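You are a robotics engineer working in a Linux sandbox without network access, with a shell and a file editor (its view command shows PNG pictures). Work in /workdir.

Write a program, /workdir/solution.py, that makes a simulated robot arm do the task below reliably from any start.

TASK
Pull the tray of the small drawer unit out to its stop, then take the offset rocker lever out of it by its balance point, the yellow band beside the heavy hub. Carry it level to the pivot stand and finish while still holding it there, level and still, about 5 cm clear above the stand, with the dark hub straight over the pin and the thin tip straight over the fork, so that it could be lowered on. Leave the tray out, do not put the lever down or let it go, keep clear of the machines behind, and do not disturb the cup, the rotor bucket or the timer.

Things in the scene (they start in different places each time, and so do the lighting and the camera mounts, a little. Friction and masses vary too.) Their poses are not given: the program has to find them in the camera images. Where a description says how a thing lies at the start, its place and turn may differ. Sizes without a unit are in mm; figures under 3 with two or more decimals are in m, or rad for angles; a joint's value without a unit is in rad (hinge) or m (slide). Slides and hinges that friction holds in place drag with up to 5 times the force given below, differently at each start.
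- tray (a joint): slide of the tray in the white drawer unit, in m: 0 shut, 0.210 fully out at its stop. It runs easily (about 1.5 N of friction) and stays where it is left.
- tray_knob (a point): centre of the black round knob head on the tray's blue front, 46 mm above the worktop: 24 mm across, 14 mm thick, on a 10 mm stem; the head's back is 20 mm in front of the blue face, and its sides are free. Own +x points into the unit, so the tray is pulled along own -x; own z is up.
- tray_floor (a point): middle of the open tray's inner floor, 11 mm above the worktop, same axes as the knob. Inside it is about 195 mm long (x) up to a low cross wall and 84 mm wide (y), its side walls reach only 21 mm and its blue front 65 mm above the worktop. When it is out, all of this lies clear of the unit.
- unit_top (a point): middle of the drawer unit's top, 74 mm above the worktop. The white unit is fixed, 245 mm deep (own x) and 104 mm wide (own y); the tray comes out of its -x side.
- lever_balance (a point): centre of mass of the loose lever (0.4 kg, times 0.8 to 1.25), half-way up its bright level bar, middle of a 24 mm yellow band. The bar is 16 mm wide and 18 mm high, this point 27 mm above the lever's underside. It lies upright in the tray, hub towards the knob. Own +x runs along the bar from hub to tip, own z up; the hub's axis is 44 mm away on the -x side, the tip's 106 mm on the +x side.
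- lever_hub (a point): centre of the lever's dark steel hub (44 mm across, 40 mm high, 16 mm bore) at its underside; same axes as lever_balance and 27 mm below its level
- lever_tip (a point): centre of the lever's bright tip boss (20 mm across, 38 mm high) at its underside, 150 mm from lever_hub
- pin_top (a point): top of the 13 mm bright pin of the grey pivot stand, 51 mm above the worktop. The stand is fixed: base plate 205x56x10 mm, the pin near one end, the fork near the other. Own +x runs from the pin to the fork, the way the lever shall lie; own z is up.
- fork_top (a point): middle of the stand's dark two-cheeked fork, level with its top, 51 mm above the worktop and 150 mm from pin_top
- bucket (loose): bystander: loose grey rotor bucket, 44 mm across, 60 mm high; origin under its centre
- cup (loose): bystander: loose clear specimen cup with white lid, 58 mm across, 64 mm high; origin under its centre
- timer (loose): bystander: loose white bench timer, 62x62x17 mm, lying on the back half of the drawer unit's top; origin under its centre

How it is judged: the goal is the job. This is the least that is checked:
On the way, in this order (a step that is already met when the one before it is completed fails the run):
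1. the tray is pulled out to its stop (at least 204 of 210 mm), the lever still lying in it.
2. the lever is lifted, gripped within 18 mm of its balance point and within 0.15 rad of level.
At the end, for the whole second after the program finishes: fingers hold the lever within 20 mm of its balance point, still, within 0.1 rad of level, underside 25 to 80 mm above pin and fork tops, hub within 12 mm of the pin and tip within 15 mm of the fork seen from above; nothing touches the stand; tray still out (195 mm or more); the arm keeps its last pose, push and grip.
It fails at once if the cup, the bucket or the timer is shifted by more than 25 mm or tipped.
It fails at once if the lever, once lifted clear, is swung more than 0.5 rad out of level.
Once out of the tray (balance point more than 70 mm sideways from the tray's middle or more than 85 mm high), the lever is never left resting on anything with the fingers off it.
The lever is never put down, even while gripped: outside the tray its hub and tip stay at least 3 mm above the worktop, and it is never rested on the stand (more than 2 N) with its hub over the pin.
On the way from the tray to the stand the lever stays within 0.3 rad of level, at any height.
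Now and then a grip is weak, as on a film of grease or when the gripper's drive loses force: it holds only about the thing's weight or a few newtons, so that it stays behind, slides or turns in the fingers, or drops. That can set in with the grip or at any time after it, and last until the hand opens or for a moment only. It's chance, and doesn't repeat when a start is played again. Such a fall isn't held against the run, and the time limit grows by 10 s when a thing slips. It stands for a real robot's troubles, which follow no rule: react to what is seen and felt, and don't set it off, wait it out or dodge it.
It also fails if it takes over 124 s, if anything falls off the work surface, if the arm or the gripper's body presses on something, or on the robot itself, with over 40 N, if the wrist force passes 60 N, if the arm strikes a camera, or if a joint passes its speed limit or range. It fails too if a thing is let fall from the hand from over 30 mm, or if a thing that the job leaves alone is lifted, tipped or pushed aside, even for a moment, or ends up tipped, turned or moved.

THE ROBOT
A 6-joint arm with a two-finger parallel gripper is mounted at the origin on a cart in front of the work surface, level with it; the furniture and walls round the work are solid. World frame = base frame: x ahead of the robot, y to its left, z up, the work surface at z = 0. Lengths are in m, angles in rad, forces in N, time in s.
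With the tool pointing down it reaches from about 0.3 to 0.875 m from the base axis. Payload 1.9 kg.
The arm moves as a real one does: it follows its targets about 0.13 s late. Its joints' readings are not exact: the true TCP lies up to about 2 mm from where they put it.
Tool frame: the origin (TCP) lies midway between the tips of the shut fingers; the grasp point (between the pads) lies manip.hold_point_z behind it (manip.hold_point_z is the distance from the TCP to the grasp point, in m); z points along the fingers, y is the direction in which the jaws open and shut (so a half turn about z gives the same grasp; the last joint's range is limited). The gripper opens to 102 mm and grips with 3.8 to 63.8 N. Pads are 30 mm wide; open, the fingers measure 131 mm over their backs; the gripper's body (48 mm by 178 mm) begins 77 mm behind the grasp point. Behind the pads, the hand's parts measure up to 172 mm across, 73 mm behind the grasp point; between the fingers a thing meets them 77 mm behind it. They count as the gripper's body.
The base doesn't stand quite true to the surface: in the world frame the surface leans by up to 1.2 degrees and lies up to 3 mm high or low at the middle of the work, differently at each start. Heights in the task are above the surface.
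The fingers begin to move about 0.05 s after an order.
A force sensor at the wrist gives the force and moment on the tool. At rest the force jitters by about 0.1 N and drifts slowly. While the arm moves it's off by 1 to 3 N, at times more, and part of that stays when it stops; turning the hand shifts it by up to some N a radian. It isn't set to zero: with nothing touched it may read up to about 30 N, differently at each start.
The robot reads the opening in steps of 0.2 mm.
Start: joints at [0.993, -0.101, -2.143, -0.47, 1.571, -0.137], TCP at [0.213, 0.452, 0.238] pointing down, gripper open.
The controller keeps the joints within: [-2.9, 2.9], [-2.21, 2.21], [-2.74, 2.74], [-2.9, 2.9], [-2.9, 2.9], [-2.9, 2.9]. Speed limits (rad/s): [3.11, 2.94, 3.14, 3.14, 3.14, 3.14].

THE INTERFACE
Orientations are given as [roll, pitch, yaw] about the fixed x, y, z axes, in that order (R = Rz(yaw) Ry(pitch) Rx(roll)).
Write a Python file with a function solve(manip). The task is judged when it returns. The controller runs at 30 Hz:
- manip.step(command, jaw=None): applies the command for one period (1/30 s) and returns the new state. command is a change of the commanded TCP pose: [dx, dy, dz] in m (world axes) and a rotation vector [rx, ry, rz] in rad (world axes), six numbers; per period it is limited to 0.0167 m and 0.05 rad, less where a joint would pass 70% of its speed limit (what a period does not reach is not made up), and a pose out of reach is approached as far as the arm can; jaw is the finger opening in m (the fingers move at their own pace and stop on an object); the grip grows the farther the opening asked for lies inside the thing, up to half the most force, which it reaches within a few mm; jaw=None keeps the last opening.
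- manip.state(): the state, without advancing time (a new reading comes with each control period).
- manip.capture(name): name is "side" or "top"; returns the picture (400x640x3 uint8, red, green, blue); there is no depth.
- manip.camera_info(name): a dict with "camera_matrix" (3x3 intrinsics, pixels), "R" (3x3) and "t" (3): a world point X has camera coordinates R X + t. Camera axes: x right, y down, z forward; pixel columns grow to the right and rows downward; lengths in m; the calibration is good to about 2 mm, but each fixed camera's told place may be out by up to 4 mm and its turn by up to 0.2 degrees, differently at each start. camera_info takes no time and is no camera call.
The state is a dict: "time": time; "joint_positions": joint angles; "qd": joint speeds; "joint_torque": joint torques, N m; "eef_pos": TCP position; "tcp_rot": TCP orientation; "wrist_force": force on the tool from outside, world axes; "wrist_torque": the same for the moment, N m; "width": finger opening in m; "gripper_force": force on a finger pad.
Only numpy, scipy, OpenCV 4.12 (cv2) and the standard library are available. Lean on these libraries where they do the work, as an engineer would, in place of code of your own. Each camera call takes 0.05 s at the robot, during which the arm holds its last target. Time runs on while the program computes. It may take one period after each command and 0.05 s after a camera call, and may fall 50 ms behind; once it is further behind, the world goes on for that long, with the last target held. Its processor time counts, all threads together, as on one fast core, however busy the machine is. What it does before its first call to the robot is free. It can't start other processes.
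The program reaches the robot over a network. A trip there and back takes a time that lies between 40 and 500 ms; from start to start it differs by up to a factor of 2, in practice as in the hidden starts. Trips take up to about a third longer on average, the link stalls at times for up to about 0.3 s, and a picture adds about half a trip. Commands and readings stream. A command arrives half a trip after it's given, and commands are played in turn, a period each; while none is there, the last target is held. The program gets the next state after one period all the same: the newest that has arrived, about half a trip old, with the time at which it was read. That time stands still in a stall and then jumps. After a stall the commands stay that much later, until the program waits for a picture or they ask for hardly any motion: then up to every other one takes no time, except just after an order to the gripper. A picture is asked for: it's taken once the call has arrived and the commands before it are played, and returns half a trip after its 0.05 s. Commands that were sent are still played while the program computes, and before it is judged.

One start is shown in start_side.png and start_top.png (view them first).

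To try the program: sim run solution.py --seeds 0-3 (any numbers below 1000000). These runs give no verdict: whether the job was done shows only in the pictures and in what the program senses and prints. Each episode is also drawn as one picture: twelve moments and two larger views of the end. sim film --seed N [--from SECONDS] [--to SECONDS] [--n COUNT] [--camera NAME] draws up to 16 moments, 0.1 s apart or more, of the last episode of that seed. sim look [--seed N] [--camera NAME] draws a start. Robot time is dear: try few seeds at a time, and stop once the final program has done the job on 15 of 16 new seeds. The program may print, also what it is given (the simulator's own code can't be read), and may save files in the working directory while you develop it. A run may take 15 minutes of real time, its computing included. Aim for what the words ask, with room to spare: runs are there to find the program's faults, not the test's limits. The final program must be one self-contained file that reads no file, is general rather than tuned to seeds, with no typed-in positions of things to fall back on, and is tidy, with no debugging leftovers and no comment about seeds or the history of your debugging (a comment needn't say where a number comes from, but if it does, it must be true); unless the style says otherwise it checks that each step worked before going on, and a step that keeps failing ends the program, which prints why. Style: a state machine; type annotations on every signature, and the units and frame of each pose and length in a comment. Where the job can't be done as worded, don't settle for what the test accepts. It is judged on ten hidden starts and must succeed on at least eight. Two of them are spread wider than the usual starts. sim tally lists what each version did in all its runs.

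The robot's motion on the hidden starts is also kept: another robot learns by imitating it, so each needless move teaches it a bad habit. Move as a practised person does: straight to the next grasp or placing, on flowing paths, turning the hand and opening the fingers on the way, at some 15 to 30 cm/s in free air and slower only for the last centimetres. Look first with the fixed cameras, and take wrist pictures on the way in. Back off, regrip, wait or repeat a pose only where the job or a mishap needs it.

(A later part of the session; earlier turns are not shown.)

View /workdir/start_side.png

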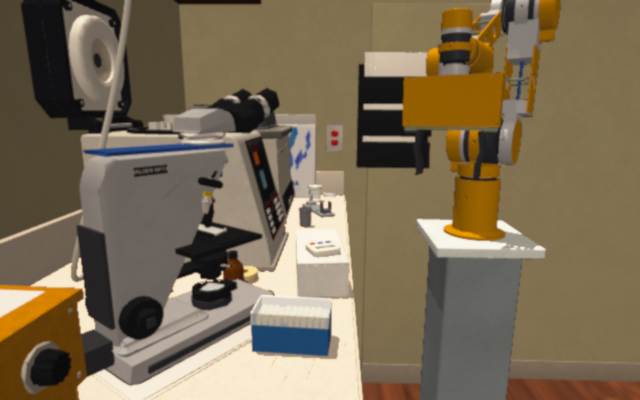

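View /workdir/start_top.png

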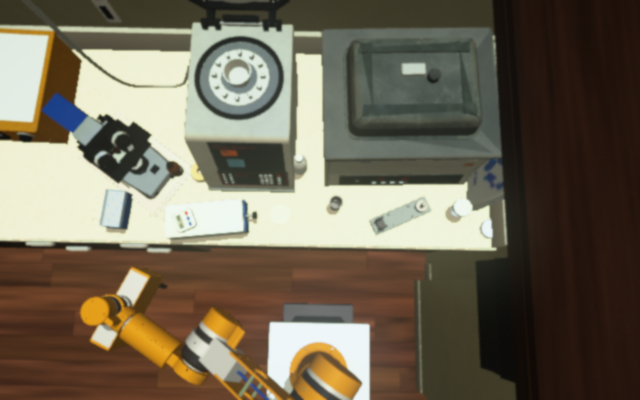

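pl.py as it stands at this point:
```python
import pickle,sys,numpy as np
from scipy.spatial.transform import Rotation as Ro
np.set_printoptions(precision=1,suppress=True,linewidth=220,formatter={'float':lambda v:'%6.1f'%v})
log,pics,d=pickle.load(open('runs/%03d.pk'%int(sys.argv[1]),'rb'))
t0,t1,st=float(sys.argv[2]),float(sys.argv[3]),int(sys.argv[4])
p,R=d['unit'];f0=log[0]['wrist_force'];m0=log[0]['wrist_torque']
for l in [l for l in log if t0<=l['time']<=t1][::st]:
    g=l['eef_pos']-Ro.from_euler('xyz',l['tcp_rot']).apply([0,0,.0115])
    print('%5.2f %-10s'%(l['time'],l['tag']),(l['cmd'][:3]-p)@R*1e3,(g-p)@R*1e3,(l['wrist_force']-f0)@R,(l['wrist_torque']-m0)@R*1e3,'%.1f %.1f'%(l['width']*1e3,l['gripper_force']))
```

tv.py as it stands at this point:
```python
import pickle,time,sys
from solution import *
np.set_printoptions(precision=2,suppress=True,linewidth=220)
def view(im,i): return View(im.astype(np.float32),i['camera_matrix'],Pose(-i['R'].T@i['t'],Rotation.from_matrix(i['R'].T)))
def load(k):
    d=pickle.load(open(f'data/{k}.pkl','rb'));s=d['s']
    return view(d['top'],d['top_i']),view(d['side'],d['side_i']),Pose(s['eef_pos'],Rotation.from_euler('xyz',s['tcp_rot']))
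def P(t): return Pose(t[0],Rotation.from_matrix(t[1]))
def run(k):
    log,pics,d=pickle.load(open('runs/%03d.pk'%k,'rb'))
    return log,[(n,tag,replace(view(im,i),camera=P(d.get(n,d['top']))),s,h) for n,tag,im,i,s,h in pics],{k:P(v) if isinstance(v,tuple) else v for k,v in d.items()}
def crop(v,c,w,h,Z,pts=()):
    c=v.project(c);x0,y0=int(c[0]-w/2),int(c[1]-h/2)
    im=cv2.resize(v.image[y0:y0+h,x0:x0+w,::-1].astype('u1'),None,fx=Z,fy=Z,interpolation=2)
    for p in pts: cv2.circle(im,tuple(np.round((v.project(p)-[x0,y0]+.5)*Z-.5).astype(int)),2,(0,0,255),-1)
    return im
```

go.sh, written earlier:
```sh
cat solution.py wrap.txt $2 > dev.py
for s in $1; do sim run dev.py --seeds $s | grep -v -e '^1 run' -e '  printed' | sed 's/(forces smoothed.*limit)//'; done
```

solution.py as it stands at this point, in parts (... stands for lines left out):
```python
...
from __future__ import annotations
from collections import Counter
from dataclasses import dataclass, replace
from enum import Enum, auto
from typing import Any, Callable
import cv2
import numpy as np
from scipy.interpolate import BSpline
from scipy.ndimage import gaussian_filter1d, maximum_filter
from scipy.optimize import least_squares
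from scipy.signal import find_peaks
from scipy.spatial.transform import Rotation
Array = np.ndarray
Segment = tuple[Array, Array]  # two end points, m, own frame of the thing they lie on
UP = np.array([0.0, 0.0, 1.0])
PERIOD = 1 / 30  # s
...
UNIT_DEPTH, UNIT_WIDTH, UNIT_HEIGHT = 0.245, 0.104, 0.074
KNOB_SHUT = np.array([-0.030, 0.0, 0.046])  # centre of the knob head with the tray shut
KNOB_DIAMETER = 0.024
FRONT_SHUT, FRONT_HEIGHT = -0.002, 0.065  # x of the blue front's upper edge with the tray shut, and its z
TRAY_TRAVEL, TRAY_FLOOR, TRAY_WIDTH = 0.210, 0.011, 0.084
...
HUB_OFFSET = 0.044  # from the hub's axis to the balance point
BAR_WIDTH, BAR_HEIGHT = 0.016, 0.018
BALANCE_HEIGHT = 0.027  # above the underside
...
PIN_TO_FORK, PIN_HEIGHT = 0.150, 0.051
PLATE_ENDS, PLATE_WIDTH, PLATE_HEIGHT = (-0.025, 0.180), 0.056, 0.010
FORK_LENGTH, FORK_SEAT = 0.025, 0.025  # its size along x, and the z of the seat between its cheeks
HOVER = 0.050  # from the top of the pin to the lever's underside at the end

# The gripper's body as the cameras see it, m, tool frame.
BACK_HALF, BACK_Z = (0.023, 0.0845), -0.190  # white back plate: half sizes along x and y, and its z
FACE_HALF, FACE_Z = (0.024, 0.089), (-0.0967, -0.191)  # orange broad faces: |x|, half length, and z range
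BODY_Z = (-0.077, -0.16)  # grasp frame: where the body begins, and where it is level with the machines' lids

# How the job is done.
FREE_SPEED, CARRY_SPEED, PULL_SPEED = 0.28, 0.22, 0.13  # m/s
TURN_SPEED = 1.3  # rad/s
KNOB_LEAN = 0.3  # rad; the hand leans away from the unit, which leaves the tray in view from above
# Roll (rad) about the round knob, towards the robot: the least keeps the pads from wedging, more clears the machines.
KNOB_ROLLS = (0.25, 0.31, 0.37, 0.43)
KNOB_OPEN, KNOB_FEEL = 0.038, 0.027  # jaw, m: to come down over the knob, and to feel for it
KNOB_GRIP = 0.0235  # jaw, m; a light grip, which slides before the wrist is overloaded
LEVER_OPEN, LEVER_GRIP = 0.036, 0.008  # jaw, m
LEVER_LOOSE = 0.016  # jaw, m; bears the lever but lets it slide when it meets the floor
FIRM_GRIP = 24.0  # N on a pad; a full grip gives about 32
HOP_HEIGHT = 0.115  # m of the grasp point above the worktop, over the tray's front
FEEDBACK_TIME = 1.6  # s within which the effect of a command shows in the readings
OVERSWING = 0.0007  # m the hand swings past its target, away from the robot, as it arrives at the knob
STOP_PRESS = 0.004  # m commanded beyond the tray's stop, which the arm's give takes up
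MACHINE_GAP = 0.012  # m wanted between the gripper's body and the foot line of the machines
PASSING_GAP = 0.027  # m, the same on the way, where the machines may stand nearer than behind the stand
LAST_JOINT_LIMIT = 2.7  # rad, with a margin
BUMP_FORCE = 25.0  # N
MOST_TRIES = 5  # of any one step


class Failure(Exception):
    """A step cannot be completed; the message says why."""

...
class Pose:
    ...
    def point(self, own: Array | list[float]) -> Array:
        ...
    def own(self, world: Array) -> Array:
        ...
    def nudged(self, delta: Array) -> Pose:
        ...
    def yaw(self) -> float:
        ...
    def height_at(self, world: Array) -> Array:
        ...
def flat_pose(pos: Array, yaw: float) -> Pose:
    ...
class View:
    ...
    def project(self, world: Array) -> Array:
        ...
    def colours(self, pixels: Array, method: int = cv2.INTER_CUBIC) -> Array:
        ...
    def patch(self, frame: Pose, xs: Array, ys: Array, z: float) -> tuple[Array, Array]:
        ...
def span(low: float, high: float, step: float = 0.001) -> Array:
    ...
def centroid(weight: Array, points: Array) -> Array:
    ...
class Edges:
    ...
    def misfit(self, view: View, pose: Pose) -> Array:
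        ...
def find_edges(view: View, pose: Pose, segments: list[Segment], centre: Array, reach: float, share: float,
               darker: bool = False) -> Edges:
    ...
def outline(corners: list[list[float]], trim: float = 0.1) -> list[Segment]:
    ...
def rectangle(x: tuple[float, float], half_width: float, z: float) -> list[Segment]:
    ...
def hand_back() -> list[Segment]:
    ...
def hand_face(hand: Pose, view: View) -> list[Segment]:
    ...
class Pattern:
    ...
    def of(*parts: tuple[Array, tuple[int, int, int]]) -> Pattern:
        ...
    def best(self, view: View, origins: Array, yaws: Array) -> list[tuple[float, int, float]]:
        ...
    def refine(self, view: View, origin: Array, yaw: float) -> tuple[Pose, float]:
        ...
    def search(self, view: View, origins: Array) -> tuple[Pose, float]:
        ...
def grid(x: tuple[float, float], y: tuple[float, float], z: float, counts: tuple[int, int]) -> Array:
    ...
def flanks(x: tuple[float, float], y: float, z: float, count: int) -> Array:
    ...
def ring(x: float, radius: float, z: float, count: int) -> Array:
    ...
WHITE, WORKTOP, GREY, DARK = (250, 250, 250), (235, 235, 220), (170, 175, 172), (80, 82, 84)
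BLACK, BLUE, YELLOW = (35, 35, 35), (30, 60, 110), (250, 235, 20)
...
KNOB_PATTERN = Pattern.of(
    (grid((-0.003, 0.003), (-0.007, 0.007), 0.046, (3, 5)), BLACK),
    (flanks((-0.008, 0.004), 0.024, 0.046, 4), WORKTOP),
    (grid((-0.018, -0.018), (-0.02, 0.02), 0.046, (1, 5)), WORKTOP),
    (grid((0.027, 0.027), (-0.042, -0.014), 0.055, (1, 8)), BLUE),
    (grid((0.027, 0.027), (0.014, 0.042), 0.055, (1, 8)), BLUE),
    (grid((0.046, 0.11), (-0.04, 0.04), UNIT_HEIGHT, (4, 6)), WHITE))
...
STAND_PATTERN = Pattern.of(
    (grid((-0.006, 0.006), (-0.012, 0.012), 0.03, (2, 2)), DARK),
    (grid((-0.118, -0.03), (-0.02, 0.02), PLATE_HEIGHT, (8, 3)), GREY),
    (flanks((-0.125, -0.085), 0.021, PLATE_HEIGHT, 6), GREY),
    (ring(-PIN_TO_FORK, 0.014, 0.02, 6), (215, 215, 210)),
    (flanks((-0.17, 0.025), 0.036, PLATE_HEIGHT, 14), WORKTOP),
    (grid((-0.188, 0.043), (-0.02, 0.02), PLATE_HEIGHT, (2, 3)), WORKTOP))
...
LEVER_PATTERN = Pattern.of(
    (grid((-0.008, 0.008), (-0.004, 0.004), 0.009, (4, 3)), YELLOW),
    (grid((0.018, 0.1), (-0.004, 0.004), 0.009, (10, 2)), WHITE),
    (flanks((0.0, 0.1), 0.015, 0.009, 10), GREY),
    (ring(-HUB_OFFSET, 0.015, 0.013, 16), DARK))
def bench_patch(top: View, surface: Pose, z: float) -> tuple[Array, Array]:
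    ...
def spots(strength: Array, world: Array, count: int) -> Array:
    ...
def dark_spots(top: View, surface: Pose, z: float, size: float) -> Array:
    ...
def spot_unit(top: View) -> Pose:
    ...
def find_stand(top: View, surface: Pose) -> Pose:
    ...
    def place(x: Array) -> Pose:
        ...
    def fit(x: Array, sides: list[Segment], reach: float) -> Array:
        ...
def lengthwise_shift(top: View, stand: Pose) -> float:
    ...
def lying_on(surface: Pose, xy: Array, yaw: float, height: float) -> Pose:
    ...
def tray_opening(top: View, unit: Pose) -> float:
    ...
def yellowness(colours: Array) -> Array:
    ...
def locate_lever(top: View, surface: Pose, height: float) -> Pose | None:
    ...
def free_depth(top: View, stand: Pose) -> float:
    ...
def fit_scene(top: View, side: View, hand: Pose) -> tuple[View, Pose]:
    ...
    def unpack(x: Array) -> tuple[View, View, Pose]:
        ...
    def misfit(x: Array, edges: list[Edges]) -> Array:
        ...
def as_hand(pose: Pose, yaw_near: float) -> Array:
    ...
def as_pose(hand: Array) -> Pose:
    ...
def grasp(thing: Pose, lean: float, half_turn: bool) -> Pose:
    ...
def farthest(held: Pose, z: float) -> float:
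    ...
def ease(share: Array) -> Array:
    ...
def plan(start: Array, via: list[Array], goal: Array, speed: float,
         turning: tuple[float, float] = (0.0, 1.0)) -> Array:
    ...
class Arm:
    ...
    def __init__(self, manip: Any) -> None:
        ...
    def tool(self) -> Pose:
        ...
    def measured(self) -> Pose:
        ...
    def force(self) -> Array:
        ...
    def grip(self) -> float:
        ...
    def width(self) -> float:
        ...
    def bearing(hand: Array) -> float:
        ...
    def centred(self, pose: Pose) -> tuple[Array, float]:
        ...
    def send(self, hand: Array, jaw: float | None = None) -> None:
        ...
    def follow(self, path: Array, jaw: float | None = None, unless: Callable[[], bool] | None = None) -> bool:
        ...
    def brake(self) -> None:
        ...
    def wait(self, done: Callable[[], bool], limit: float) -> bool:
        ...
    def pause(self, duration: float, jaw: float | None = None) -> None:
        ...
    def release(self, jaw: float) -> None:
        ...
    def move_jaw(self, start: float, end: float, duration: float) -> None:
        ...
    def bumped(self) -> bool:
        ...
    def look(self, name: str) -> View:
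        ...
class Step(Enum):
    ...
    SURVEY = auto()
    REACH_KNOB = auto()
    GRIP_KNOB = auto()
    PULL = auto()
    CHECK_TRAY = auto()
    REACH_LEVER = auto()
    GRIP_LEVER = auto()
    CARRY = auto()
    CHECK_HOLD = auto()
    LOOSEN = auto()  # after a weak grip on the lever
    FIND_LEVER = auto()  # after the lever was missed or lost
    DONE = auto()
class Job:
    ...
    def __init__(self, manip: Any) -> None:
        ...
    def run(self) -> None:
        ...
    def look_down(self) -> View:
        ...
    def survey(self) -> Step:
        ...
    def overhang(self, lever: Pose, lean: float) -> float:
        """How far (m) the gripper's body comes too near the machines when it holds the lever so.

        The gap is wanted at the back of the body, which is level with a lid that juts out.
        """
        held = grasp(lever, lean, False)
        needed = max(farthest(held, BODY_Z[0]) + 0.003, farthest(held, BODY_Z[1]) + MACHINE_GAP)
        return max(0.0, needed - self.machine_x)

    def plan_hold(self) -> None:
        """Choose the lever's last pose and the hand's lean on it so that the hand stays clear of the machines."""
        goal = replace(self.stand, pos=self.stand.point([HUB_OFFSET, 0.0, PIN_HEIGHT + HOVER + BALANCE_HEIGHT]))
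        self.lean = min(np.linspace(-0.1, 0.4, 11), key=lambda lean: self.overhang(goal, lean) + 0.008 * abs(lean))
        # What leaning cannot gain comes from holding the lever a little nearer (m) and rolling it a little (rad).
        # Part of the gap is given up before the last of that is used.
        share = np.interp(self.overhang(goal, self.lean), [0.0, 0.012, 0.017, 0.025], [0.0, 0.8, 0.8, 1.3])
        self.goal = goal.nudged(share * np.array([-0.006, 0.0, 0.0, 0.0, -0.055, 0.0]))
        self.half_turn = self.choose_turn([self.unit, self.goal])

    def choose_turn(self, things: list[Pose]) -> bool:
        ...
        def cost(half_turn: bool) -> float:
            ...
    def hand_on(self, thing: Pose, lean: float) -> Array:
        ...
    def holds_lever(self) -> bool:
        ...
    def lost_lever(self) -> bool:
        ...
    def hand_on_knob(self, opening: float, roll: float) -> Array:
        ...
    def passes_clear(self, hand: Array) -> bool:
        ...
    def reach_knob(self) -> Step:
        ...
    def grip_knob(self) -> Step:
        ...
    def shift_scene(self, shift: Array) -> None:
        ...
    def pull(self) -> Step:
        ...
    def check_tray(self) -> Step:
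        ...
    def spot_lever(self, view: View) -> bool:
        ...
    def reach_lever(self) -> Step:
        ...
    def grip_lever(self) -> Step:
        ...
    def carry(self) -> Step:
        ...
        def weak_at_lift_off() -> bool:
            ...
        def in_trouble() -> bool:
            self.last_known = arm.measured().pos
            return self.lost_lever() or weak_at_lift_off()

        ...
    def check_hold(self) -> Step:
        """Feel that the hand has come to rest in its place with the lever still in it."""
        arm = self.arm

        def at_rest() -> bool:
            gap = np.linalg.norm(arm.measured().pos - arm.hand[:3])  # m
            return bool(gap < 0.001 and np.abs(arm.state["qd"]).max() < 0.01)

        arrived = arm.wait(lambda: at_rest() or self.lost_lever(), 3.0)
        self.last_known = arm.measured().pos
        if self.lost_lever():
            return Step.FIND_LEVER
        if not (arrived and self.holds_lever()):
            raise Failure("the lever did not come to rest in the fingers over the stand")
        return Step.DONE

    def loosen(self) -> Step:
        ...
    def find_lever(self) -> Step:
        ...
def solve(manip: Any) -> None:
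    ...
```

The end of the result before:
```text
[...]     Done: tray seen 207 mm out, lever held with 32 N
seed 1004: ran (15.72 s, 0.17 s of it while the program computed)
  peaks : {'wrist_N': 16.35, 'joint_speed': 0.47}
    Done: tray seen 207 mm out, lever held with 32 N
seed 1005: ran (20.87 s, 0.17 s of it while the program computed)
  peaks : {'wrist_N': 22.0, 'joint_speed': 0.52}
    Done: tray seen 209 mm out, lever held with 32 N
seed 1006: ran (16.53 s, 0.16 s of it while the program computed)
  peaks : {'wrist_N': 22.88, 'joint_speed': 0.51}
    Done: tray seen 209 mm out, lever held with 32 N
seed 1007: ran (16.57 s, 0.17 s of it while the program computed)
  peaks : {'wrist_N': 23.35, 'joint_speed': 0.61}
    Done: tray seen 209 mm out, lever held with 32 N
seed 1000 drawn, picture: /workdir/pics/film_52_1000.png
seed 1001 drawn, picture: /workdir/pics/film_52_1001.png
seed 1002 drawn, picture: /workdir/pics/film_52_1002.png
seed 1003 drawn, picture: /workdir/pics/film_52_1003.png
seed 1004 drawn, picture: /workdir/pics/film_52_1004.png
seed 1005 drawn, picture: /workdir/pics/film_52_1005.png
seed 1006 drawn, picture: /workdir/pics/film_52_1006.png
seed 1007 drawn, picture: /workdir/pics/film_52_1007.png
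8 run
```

```bash
cd /workdir; sim run solution.py --seeds 1008-1015 | grep -v -e printed -e drawn | sed 's/(forces smoothed.*limit)//'; python3 - <<'E'
import cv2,glob,numpy as np
o=[]
for s in range(1000,1016):
    f=cv2.imread(glob.glob(f'pics/film_*_{s}.png')[-1])
    a=cv2.resize(f[830:970,170:510],None,fx=1.5,fy=1.5,interpolation=2);b=cv2.resize(f[850:955,860:960],(200,210),interpolation=2)
    c=np.hstack([a,cv2.convertScaleAbs(b,alpha=1.5)]);cv2.putText(c,str(s),(5,200),0,.6,(0,255,0),2);o.append(c)
cv2.imwrite('t.png',np.vstack([np.hstack(o[i:i+2]) for i in range(0,16,2)]))
E
```

View /workdir/t.png

View /workdir/pics/film_52_1005.png

```text
seed 1008: ran (22.22 s, 0.17 s of it while the program computed)
  peaks : {'wrist_N': 19.68, 'joint_speed': 0.57}
    REACH_LEVER: try 2
    GRIP_LEVER: try 2
    CARRY: try 2
    Done: tray seen 207 mm out, lever held with 32 N
seed 1009: ran (15.91 s, 0.17 s of it while the program computed)
  peaks : {'wrist_N': 20.26, 'joint_speed': 0.52}
    Done: tray seen 209 mm out, lever held with 32 N
seed 1010: ran (16.47 s, 0.15 s of it while the program computed)
  peaks : {'wrist_N': 20.93, 'joint_speed': 0.44}
    Done: tray seen 207 mm out, lever held with 32 N
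seed 1011: ran (16.32 s, 0.14 s of it while the program computed)
  peaks : {'wrist_N': 20.91, 'joint_speed': 0.58}
    Done: tray seen 210 mm out, lever held with 32 N
seed 1012: ran (15.49 s, 0.15 s of it while the program computed)
  peaks : {'wrist_N': 20.53, 'joint_speed': 0.53}
    Done: tray seen 209 mm out, lever held with 32 N
seed 1013: ran (16.55 s, 0.13 s of it while the program computed)
  peaks : {'wrist_N': 22.83, 'joint_speed': 0.41}
    Done: tray seen 208 mm out, lever held with 32 N
seed 1014: ran (17.49 s, 0.17 s of it while the program computed)
  peaks : {'wrist_N': 19.56, 'joint_speed': 0.47}
    Done: tray seen 209 mm out, lever held with 32 N
seed 1015: ran (18.11 s, 0.16 s of it while the program computed)
  peaks : {'wrist_N': 21.69, 'joint_speed': 0.49}
    Stopped: the lever did not come to rest in the fingers over the stand
8 run
```

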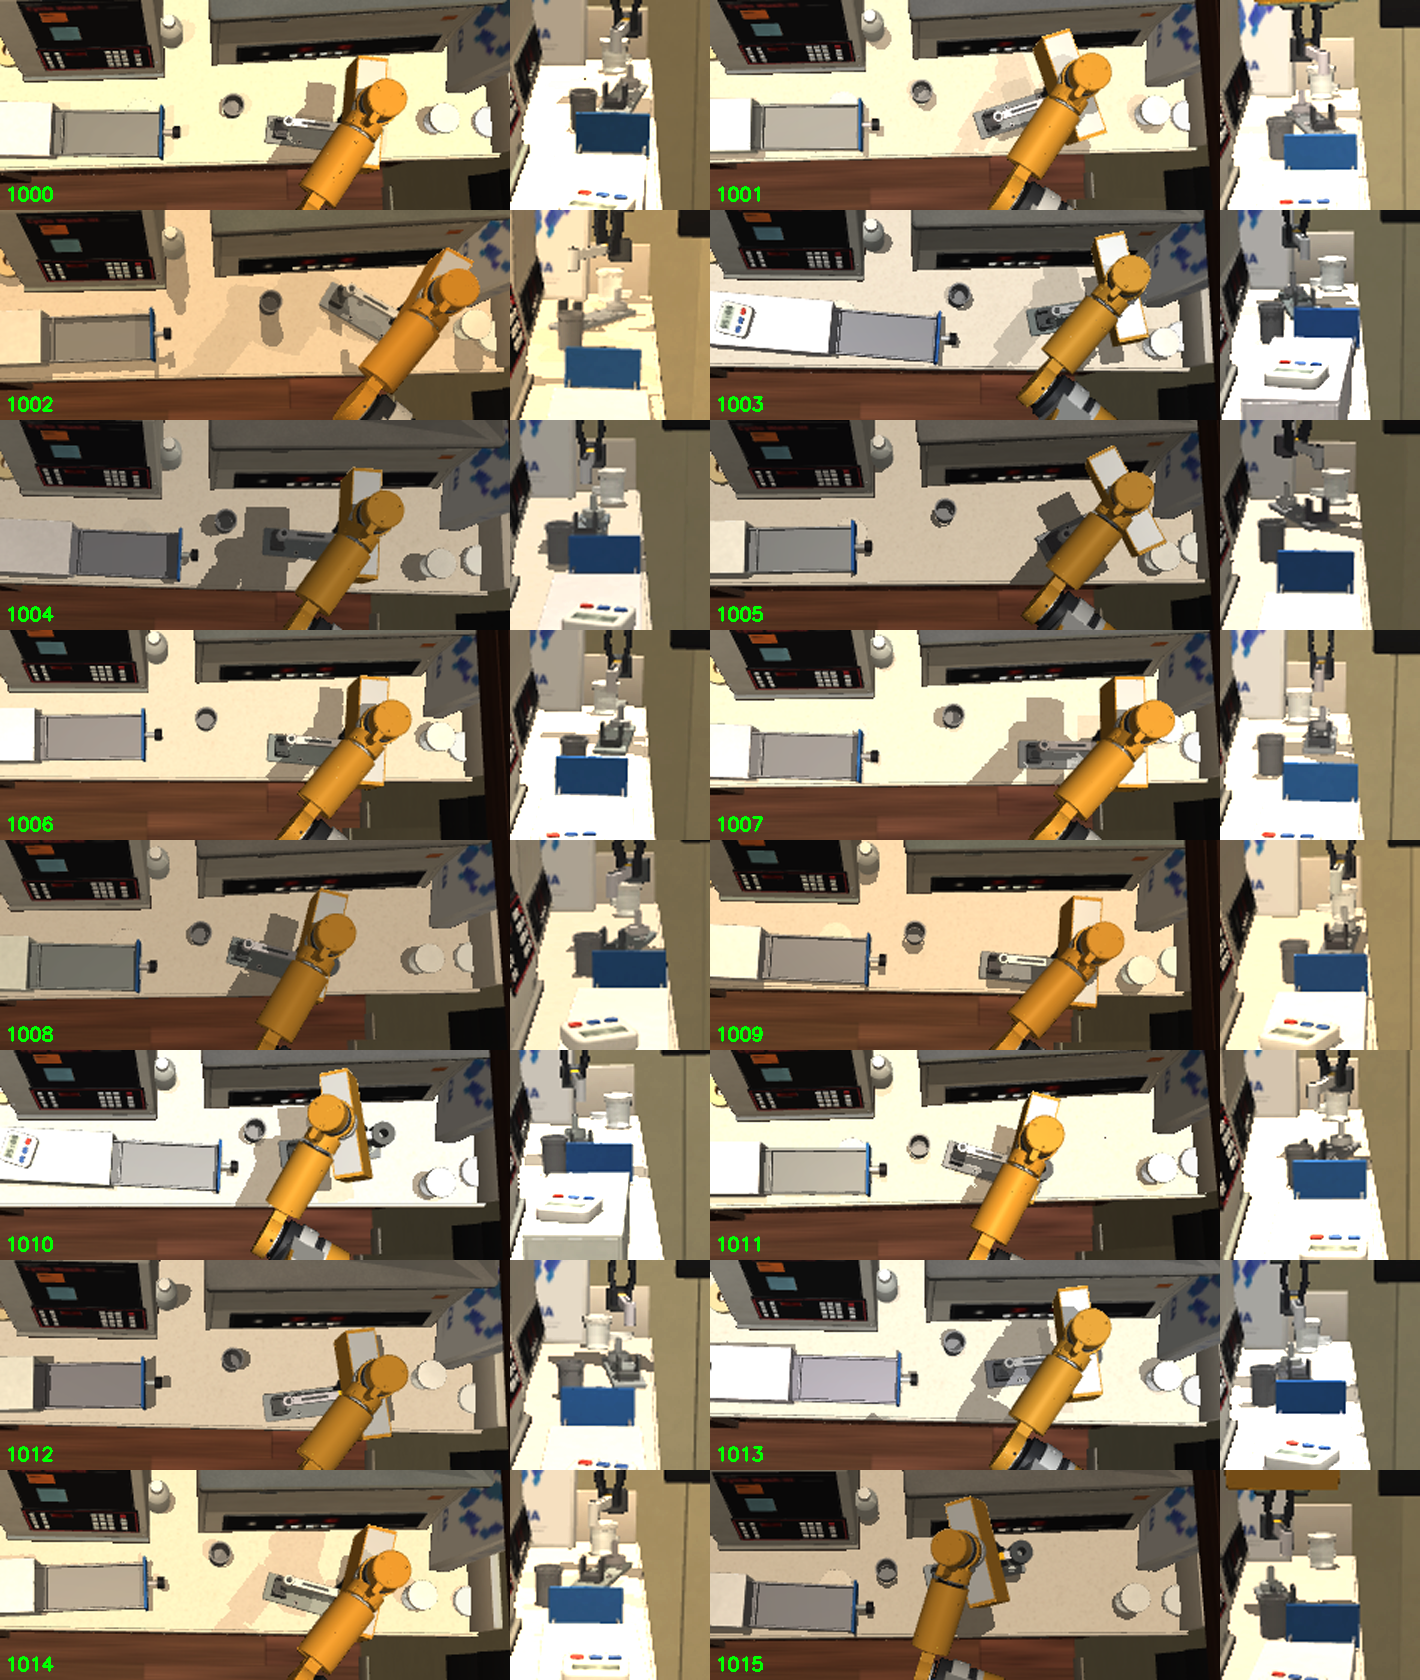

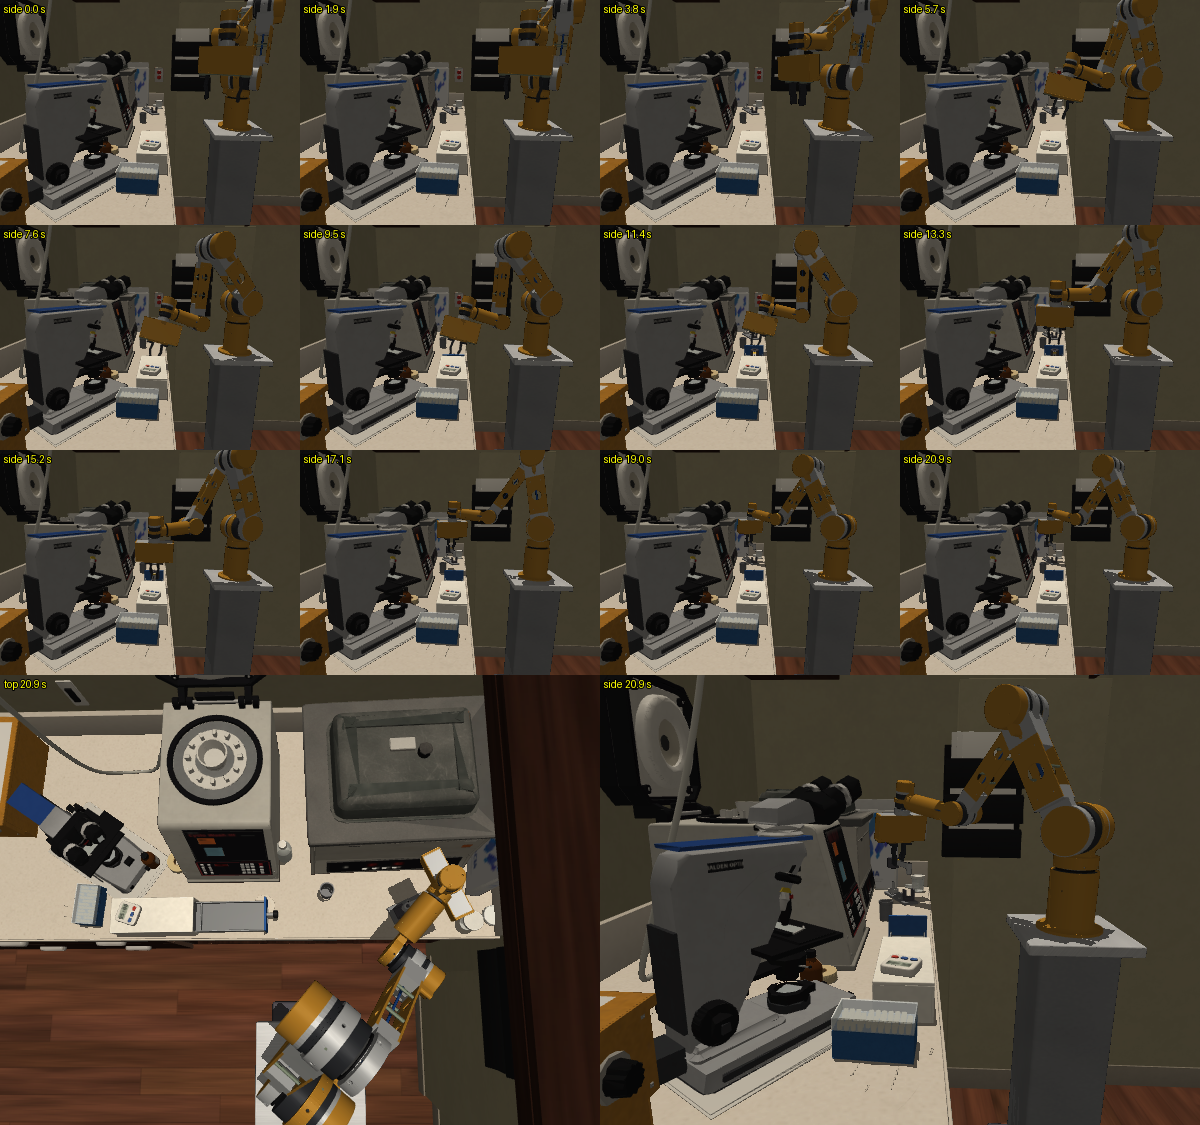

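```bash
cd /workdir; sh go.sh 1015; python3 pl.py 30 13.2 20 5; python3 - <<'E'
import pickle,numpy as np
np.set_printoptions(precision=3,suppress=True)
for k in (25,26,27,28,29,30):
    log,_,d=pickle.load(open('runs/%03d.pk'%k,'rb'))
    print(k,d['machine_x'],{t:round(max((abs(l['qd'])/3.1).max() for l in log if l['tag']==t),2) for t in dict.fromkeys(l['tag'] for l in log)},log[-1]['qd'])
E
```

```text
seed 1015: ran (18.11 s, 0.16 s of it while the program computed)
  peaks : {'wrist_N': 21.69, 'joint_speed': 0.49}
    runs/030.pk
      1.2 survey     peak  0 F [ 0. -0.  0.] w 101.9 g 0 open 4.5 lean 0.40 turn 0 stand [ 545.2 -220.8   -0.5] yaw 1.78 goalshift [ 45.2   5.8 128. ]
      3.5 reach_knob peak  3 F [ 0.9 -0.5  0.7] w 38.0 g 0 
      5.1 grip_knob  peak 15 F [12.5  3.1 -6.3] w 23.8 g 9 in unit [-34.4   0.2  46.6]
      7.3 pull       peak 14 F [-2.8  6.  -1.6] w 23.8 g 11 in unit [-211.1   -0.    45.4]
      8.1 check_tray peak  7 F [ 4.2 20.6 -7.4] w 23.8 g 11 open 209.1 hand [-240.3    0.1   45.5] lever [-135.7   -2.6   38. ] 0.02
     10.1 reach_lever peak 22 F [-1.2  2.  -1.1] w 35.9 g 0 
     10.8 grip_lever peak  7 F [-2.1  0.5  1. ] w 15.9 g 32 
     13.4 carry      peak  7 F [-1.5  1.2 -4. ] w 15.9 g 32 
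    Stopped: the lever did not come to rest in the fingers over the stand
seed 1015 drawn, picture: /workdir/pics/film_61_1015.png
13.21 carry      [-474.8  -94.0  128.3] [-384.4  -69.8  131.8] [   1.8    1.3   -3.6] [ 237.8 -759.4 -132.4] 15.9 31.8
13.38 carry      [-480.3  -95.5  128.0] [-421.1  -79.5  130.1] [   0.9   -0.7   -2.5] [ 234.0 -727.6 -156.2] 15.9 31.8
13.55 check_hold [-480.7  -95.6  128.0] [-450.7  -87.3  128.9] [   0.7    0.9   -4.3] [ 243.6 -711.0 -147.8] 15.9 31.8
13.70 check_hold [-480.7  -95.6  128.0] [-468.7  -92.4  128.5] [   0.8    0.3   -3.1] [ 241.0 -693.7 -154.1] 15.9 31.8
13.87 check_hold [-480.7  -95.6  128.0] [-477.8  -93.9  127.2] [   2.7   12.8   -4.2] [ 627.7 -758.3  -98.6] 15.9 31.8
14.04 check_hold [-480.7  -95.6  128.0] [-479.4  -94.1  126.9] [   2.0   14.3   -5.7] [ 763.1 -795.3 -245.2] 15.9 31.8
14.20 check_hold [-480.7  -95.6  128.0] [-479.4  -94.1  126.9] [   1.5   14.3   -5.9] [ 797.5 -789.5 -315.2] 15.9 31.8
14.35 check_hold [-480.7  -95.6  128.0] [-479.4  -94.1  126.9] [   1.4   14.3   -6.1] [ 797.6 -784.8 -309.6] 15.9 31.8
14.52 check_hold [-480.7  -95.6  128.0] [-479.4  -94.1  126.9] [   1.4   14.3   -6.0] [ 810.3 -784.9 -299.3] 15.9 31.8
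14.70 check_hold [-480.7  -95.6  128.0] [-479.5  -94.1  126.9] [   1.4   14.2   -6.0] [ 809.2 -790.9 -305.1] 15.9 31.8
14.88 check_hold [-480.7  -95.6  128.0] [-479.5  -94.1  126.9] [   1.4   14.3   -5.9] [ 794.3 -781.0 -290.8] 15.9 31.8
15.03 check_hold [-480.7  -95.6  128.0] [-479.4  -94.1  126.9] [   1.4   14.3   -5.9] [ 808.3 -788.7 -322.6] 15.9 31.8
15.21 check_hold [-480.7  -95.6  128.0] [-479.5  -94.1  126.9] [   1.4   14.3   -5.9] [ 805.4 -783.6 -298.2] 15.9 31.8
15.37 check_hold [-480.7  -95.6  128.0] [-479.4  -94.1  126.9] [   1.4   14.3   -5.8] [ 809.9 -767.0 -294.2] 15.9 31.8
15.53 check_hold [-480.7  -95.6  128.0] [-479.4  -94.1  126.9] [   1.4   14.2   -6.0] [ 802.1 -789.3 -313.2] 15.9 31.8
15.65 check_hold [-480.7  -95.6  128.0] [-479.4  -94.1  126.9] [   1.4   14.3   -6.0] [ 815.3 -780.1 -307.8] 15.9 31.8
15.87 check_hold [-480.7  -95.6  128.0] [-479.4  -94.1  126.9] [   1.4   14.3   -6.0] [ 810.0 -773.9 -311.5] 15.9 31.8
16.04 check_hold [-480.7  -95.6  128.0] [-479.4  -94.1  126.9] [   1.3   14.4   -6.0] [ 788.4 -788.6 -292.7] 15.9 31.8
16.21 check_hold [-480.7  -95.6  128.0] [-479.4  -94.1  126.9] [   1.4   14.3   -5.9] [ 794.8 -776.1 -299.4] 15.9 31.8
16.36 check_hold [-480.7  -95.6  128.0] [-479.4  -94.1  126.9] [   1.4   14.2   -6.0] [ 804.9 -793.8 -298.7] 15.9 31.8
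25 0.6115144980686579 {'reach_knob': np.float64(0.4), 'grip_knob': np.float64(0.39), 'pull': np.float64(0.11), 'check_tray': np.float64(0.11), 'reach_lever': np.float64(0.42), 'grip_lever': np.float64(0.15), 'carry': np.float64(0.22), 'check_hold': np.float64(0.15)} [-0.     0.003  0.    -0.003  0.001  0.002]
26 0.6037165708490265 {'reach_knob': np.float64(0.4), 'grip_knob': np.float64(0.36), 'pull': np.float64(0.1), 'check_tray': np.float64(0.09), 'reach_lever': np.float64(0.36), 'grip_lever': np.float64(0.32), 'carry': np.float64(0.32), 'check_hold': np.float64(0.23)} [-0.002  0.004 -0.     0.001  0.001  0.002]
27 0.6108221523655604 {'reach_knob': np.float64(0.42), 'grip_knob': np.float64(0.41), 'pull': np.float64(0.1), 'check_tray': np.float64(0.08), 'reach_lever': np.float64(0.37), 'grip_lever': np.float64(0.21), 'carry': np.float64(0.28), 'check_hold': np.float64(0.11)} [-0.005  0.005  0.004  0.003  0.002 -0.003]
28 0.6105043290744823 {'reach_knob': np.float64(0.5), 'grip_knob': np.float64(0.39), 'pull': np.float64(0.1), 'check_tray': np.float64(0.09), 'reach_lever': np.float64(0.36), 'grip_lever': np.float64(0.21), 'carry': np.float64(0.25), 'check_hold': np.float64(0.11)} [-0.004  0.001 -0.     0.002  0.001 -0.004]
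29 0.6007151960356163 {'reach_knob': np.float64(0.4), 'grip_knob': np.float64(0.39), 'pull': np.float64(0.11), 'check_tray': np.float64(0.1), 'reach_lever': np.float64(0.45), 'grip_lever': np.float64(0.14), 'carry': np.float64(0.34), 'check_hold': np.float64(0.17)} [-0.001  0.001  0.004 -0.001  0.    -0.002]
30 0.6059515775843689 {'reach_knob': np.float64(0.45), 'grip_knob': np.float64(0.37), 'pull': np.float64(0.11), 'check_tray': np.float64(0.1), 'reach_lever': np.float64(0.49), 'grip_lever': np.float64(0.14), 'carry': np.float64(0.26), 'check_hold': np.float64(0.11)} [ 0.001  0.004 -0.001 -0.001 -0.001  0.001]
```

```bash
cd /workdir; python3 - <<'E'
s=open('solution.py').read()
def rep(a,b):
    global s
    assert a in s,a
    s=s.replace(a,b)
rep("BODY_Z = (-0.077, -0.16)  # grasp frame: where the body begins, and where it is level with the machines' lids","BODY_Z = (-0.077, -0.18)  # grasp frame: where the body begins and ends")
rep("MACHINE_GAP = 0.012 ","LID_RISE = 0.137  # m from the lever's last place up to where a machine's lid juts out over its foot line\nMACHINE_GAP = 0.012 ")
rep('''        """How far (m) the gripper's body comes too near the machines when it holds the lever so.

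        The gap is wanted at the back of the body, which is level with a lid that juts out.
        """''','''        """How far (m) the gripper's body comes too near the machines when it holds the lever at lean (rad)."""''')
rep("farthest(held, BODY_Z[1]) + MACHINE_GAP","farthest(held, -LID_RISE / np.cos(lean)) + MACHINE_GAP")
rep("np.linspace(-0.1, 0.4, 11)","np.linspace(-0.1, 0.6, 15)")
rep("[0.0, 0.012, 0.017, 0.025], [0.0, 0.8, 0.8, 1.3]","[0.0, 0.0135, 0.017, 0.022], [0.0, 1.0, 1.0, 1.3]")
rep("gap < 0.001 and","gap < 0.003 and")
rep('''        self.last_known = arm.measured().pos
        if self.lost_lever():
''','''        if arm.force[0] < -TOUCH_FORCE:  # the gripper's body is against a machine
            arm.follow(plan(arm.hand, [], arm.hand - [0.003, 0.0, 0.0, 0.0, 0.0, 0.0], CARRY_SPEED))
            arrived = arm.wait(lambda: arm.force[0] > -TOUCH_FORCE and at_rest(), 3.0)
        self.last_known = arm.measured().pos
        if self.lost_lever():
''')
rep('"""Feel that the hand has come to rest in its place with the lever still in it."""','"""Feel that the hand has come to rest in its place, touching nothing, with the lever still in it."""')
rep('"the lever did not come to rest in the fingers over the stand"','"the hand did not come to rest freely over the stand with the lever in it"')
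rep("BUMP_FORCE = 25.0  # N","TOUCH_FORCE, BUMP_FORCE = 8.0, 25.0  # N")
open('solution.py','w').write(s)
E
cat > js.py <<'E'
from tv import *
import solution as S
Ro=Rotation
def ik(h):
    P=as_pose(h);z=P.rot.apply(UP);w=P.pos+z*(.0115-.24)
    q1=np.arctan2(w[1],w[0])-np.arcsin(.0683/np.hypot(*w[:2]));R1=Ro.from_euler('z',q1);zl=R1.inv().apply(z);wl=R1.inv().apply(w)
    q5=np.pi/2+np.arcsin(zl[1]);a=np.arctan2(-zl[2],zl[0]);p=np.array([wl[0]-.21122*np.sin(a),wl[2]-.21122*np.cos(a)-.28703]);L1,L2=.35608,.35913
    e=np.arccos((p@p-L1*L1-L2*L2)/2/L1/L2);q2=np.arctan2(p[0],p[1])-np.arctan2(L2*np.sin(e),L1+L2*np.cos(e))
    R5=R1*Ro.from_euler('y',a)*Ro.from_euler('z',q5-np.pi/2);y=(R5.inv()*P.rot).apply([0,1,0])
    return np.array([q1,q2,-e,a-q2-e,q5,np.arctan2(y[2],y[1])])
def rate(p): q=np.unwrap(np.array([ik(h) for h in p]),axis=0);return (abs(np.diff(q,axis=0)).max(0)*30/[3.11,2.94,3.14,3.14,3.14,3.14]),q[:,2].min()
st=np.array([.213,.452,.2495,np.pi,0,1.13]);print(ik(st))
for ts,fs in((1.3,.28),(1.1,.26)):
 S.TURN_SPEED=ts;W=np.zeros((3,6));m=0
 for x in(.455,.495):
  for y in(.18,.35):
   for yaw in(1.45,1.7):
    for lean in(-.1,0,.3,.6):
     for ht in(0,1):
      u=flat_pose([x,y,0],yaw);kn=lambda o:as_hand(grasp(Pose(u.point(KNOB_SHUT-[o,0,0]),u.rot*Ro.from_euler('x',-.25)),-.3,ht),1.5-np.pi*ht)
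      h=kn(0);r,_=rate(plan(st,[as_pose(h).point(-.1*UP)+.02*UP,as_pose(h).point(-.04*UP)],h,fs,(0,.85)));W[0]=np.maximum(W[0],r)
      k=kn(.21);l=as_hand(grasp(replace(u,pos=u.point([-.134,0,.038])),lean,ht),1.5-np.pi*ht)
      r,q=rate(plan(k,[np.r_[k[:2],.115],np.r_[l[:2],.115]],l,fs,(.15,.8)));W[1+(lean>0)]=np.maximum(W[1+(lean>0)],r);m=min(m,q)
 print(ts,fs,m);print(W)
E
python3 js.py
```

```text
[ 0.99 -0.1  -2.14 -0.47  1.57  3.  ]
1.3 0.28 -2.6707521203612012
[[0.29 0.56 0.2  0.5  0.17 0.44]
 [0.42 0.68 0.35 0.89 0.39 0.42]
 [0.38 0.47 0.33 0.68 0.47 0.37]]
1.1 0.26 -2.670782725963928
[[0.27 0.53 0.19 0.46 0.15 0.41]
 [0.37 0.62 0.31 0.79 0.35 0.37]
 [0.32 0.4  0.28 0.58 0.39 0.31]]
```

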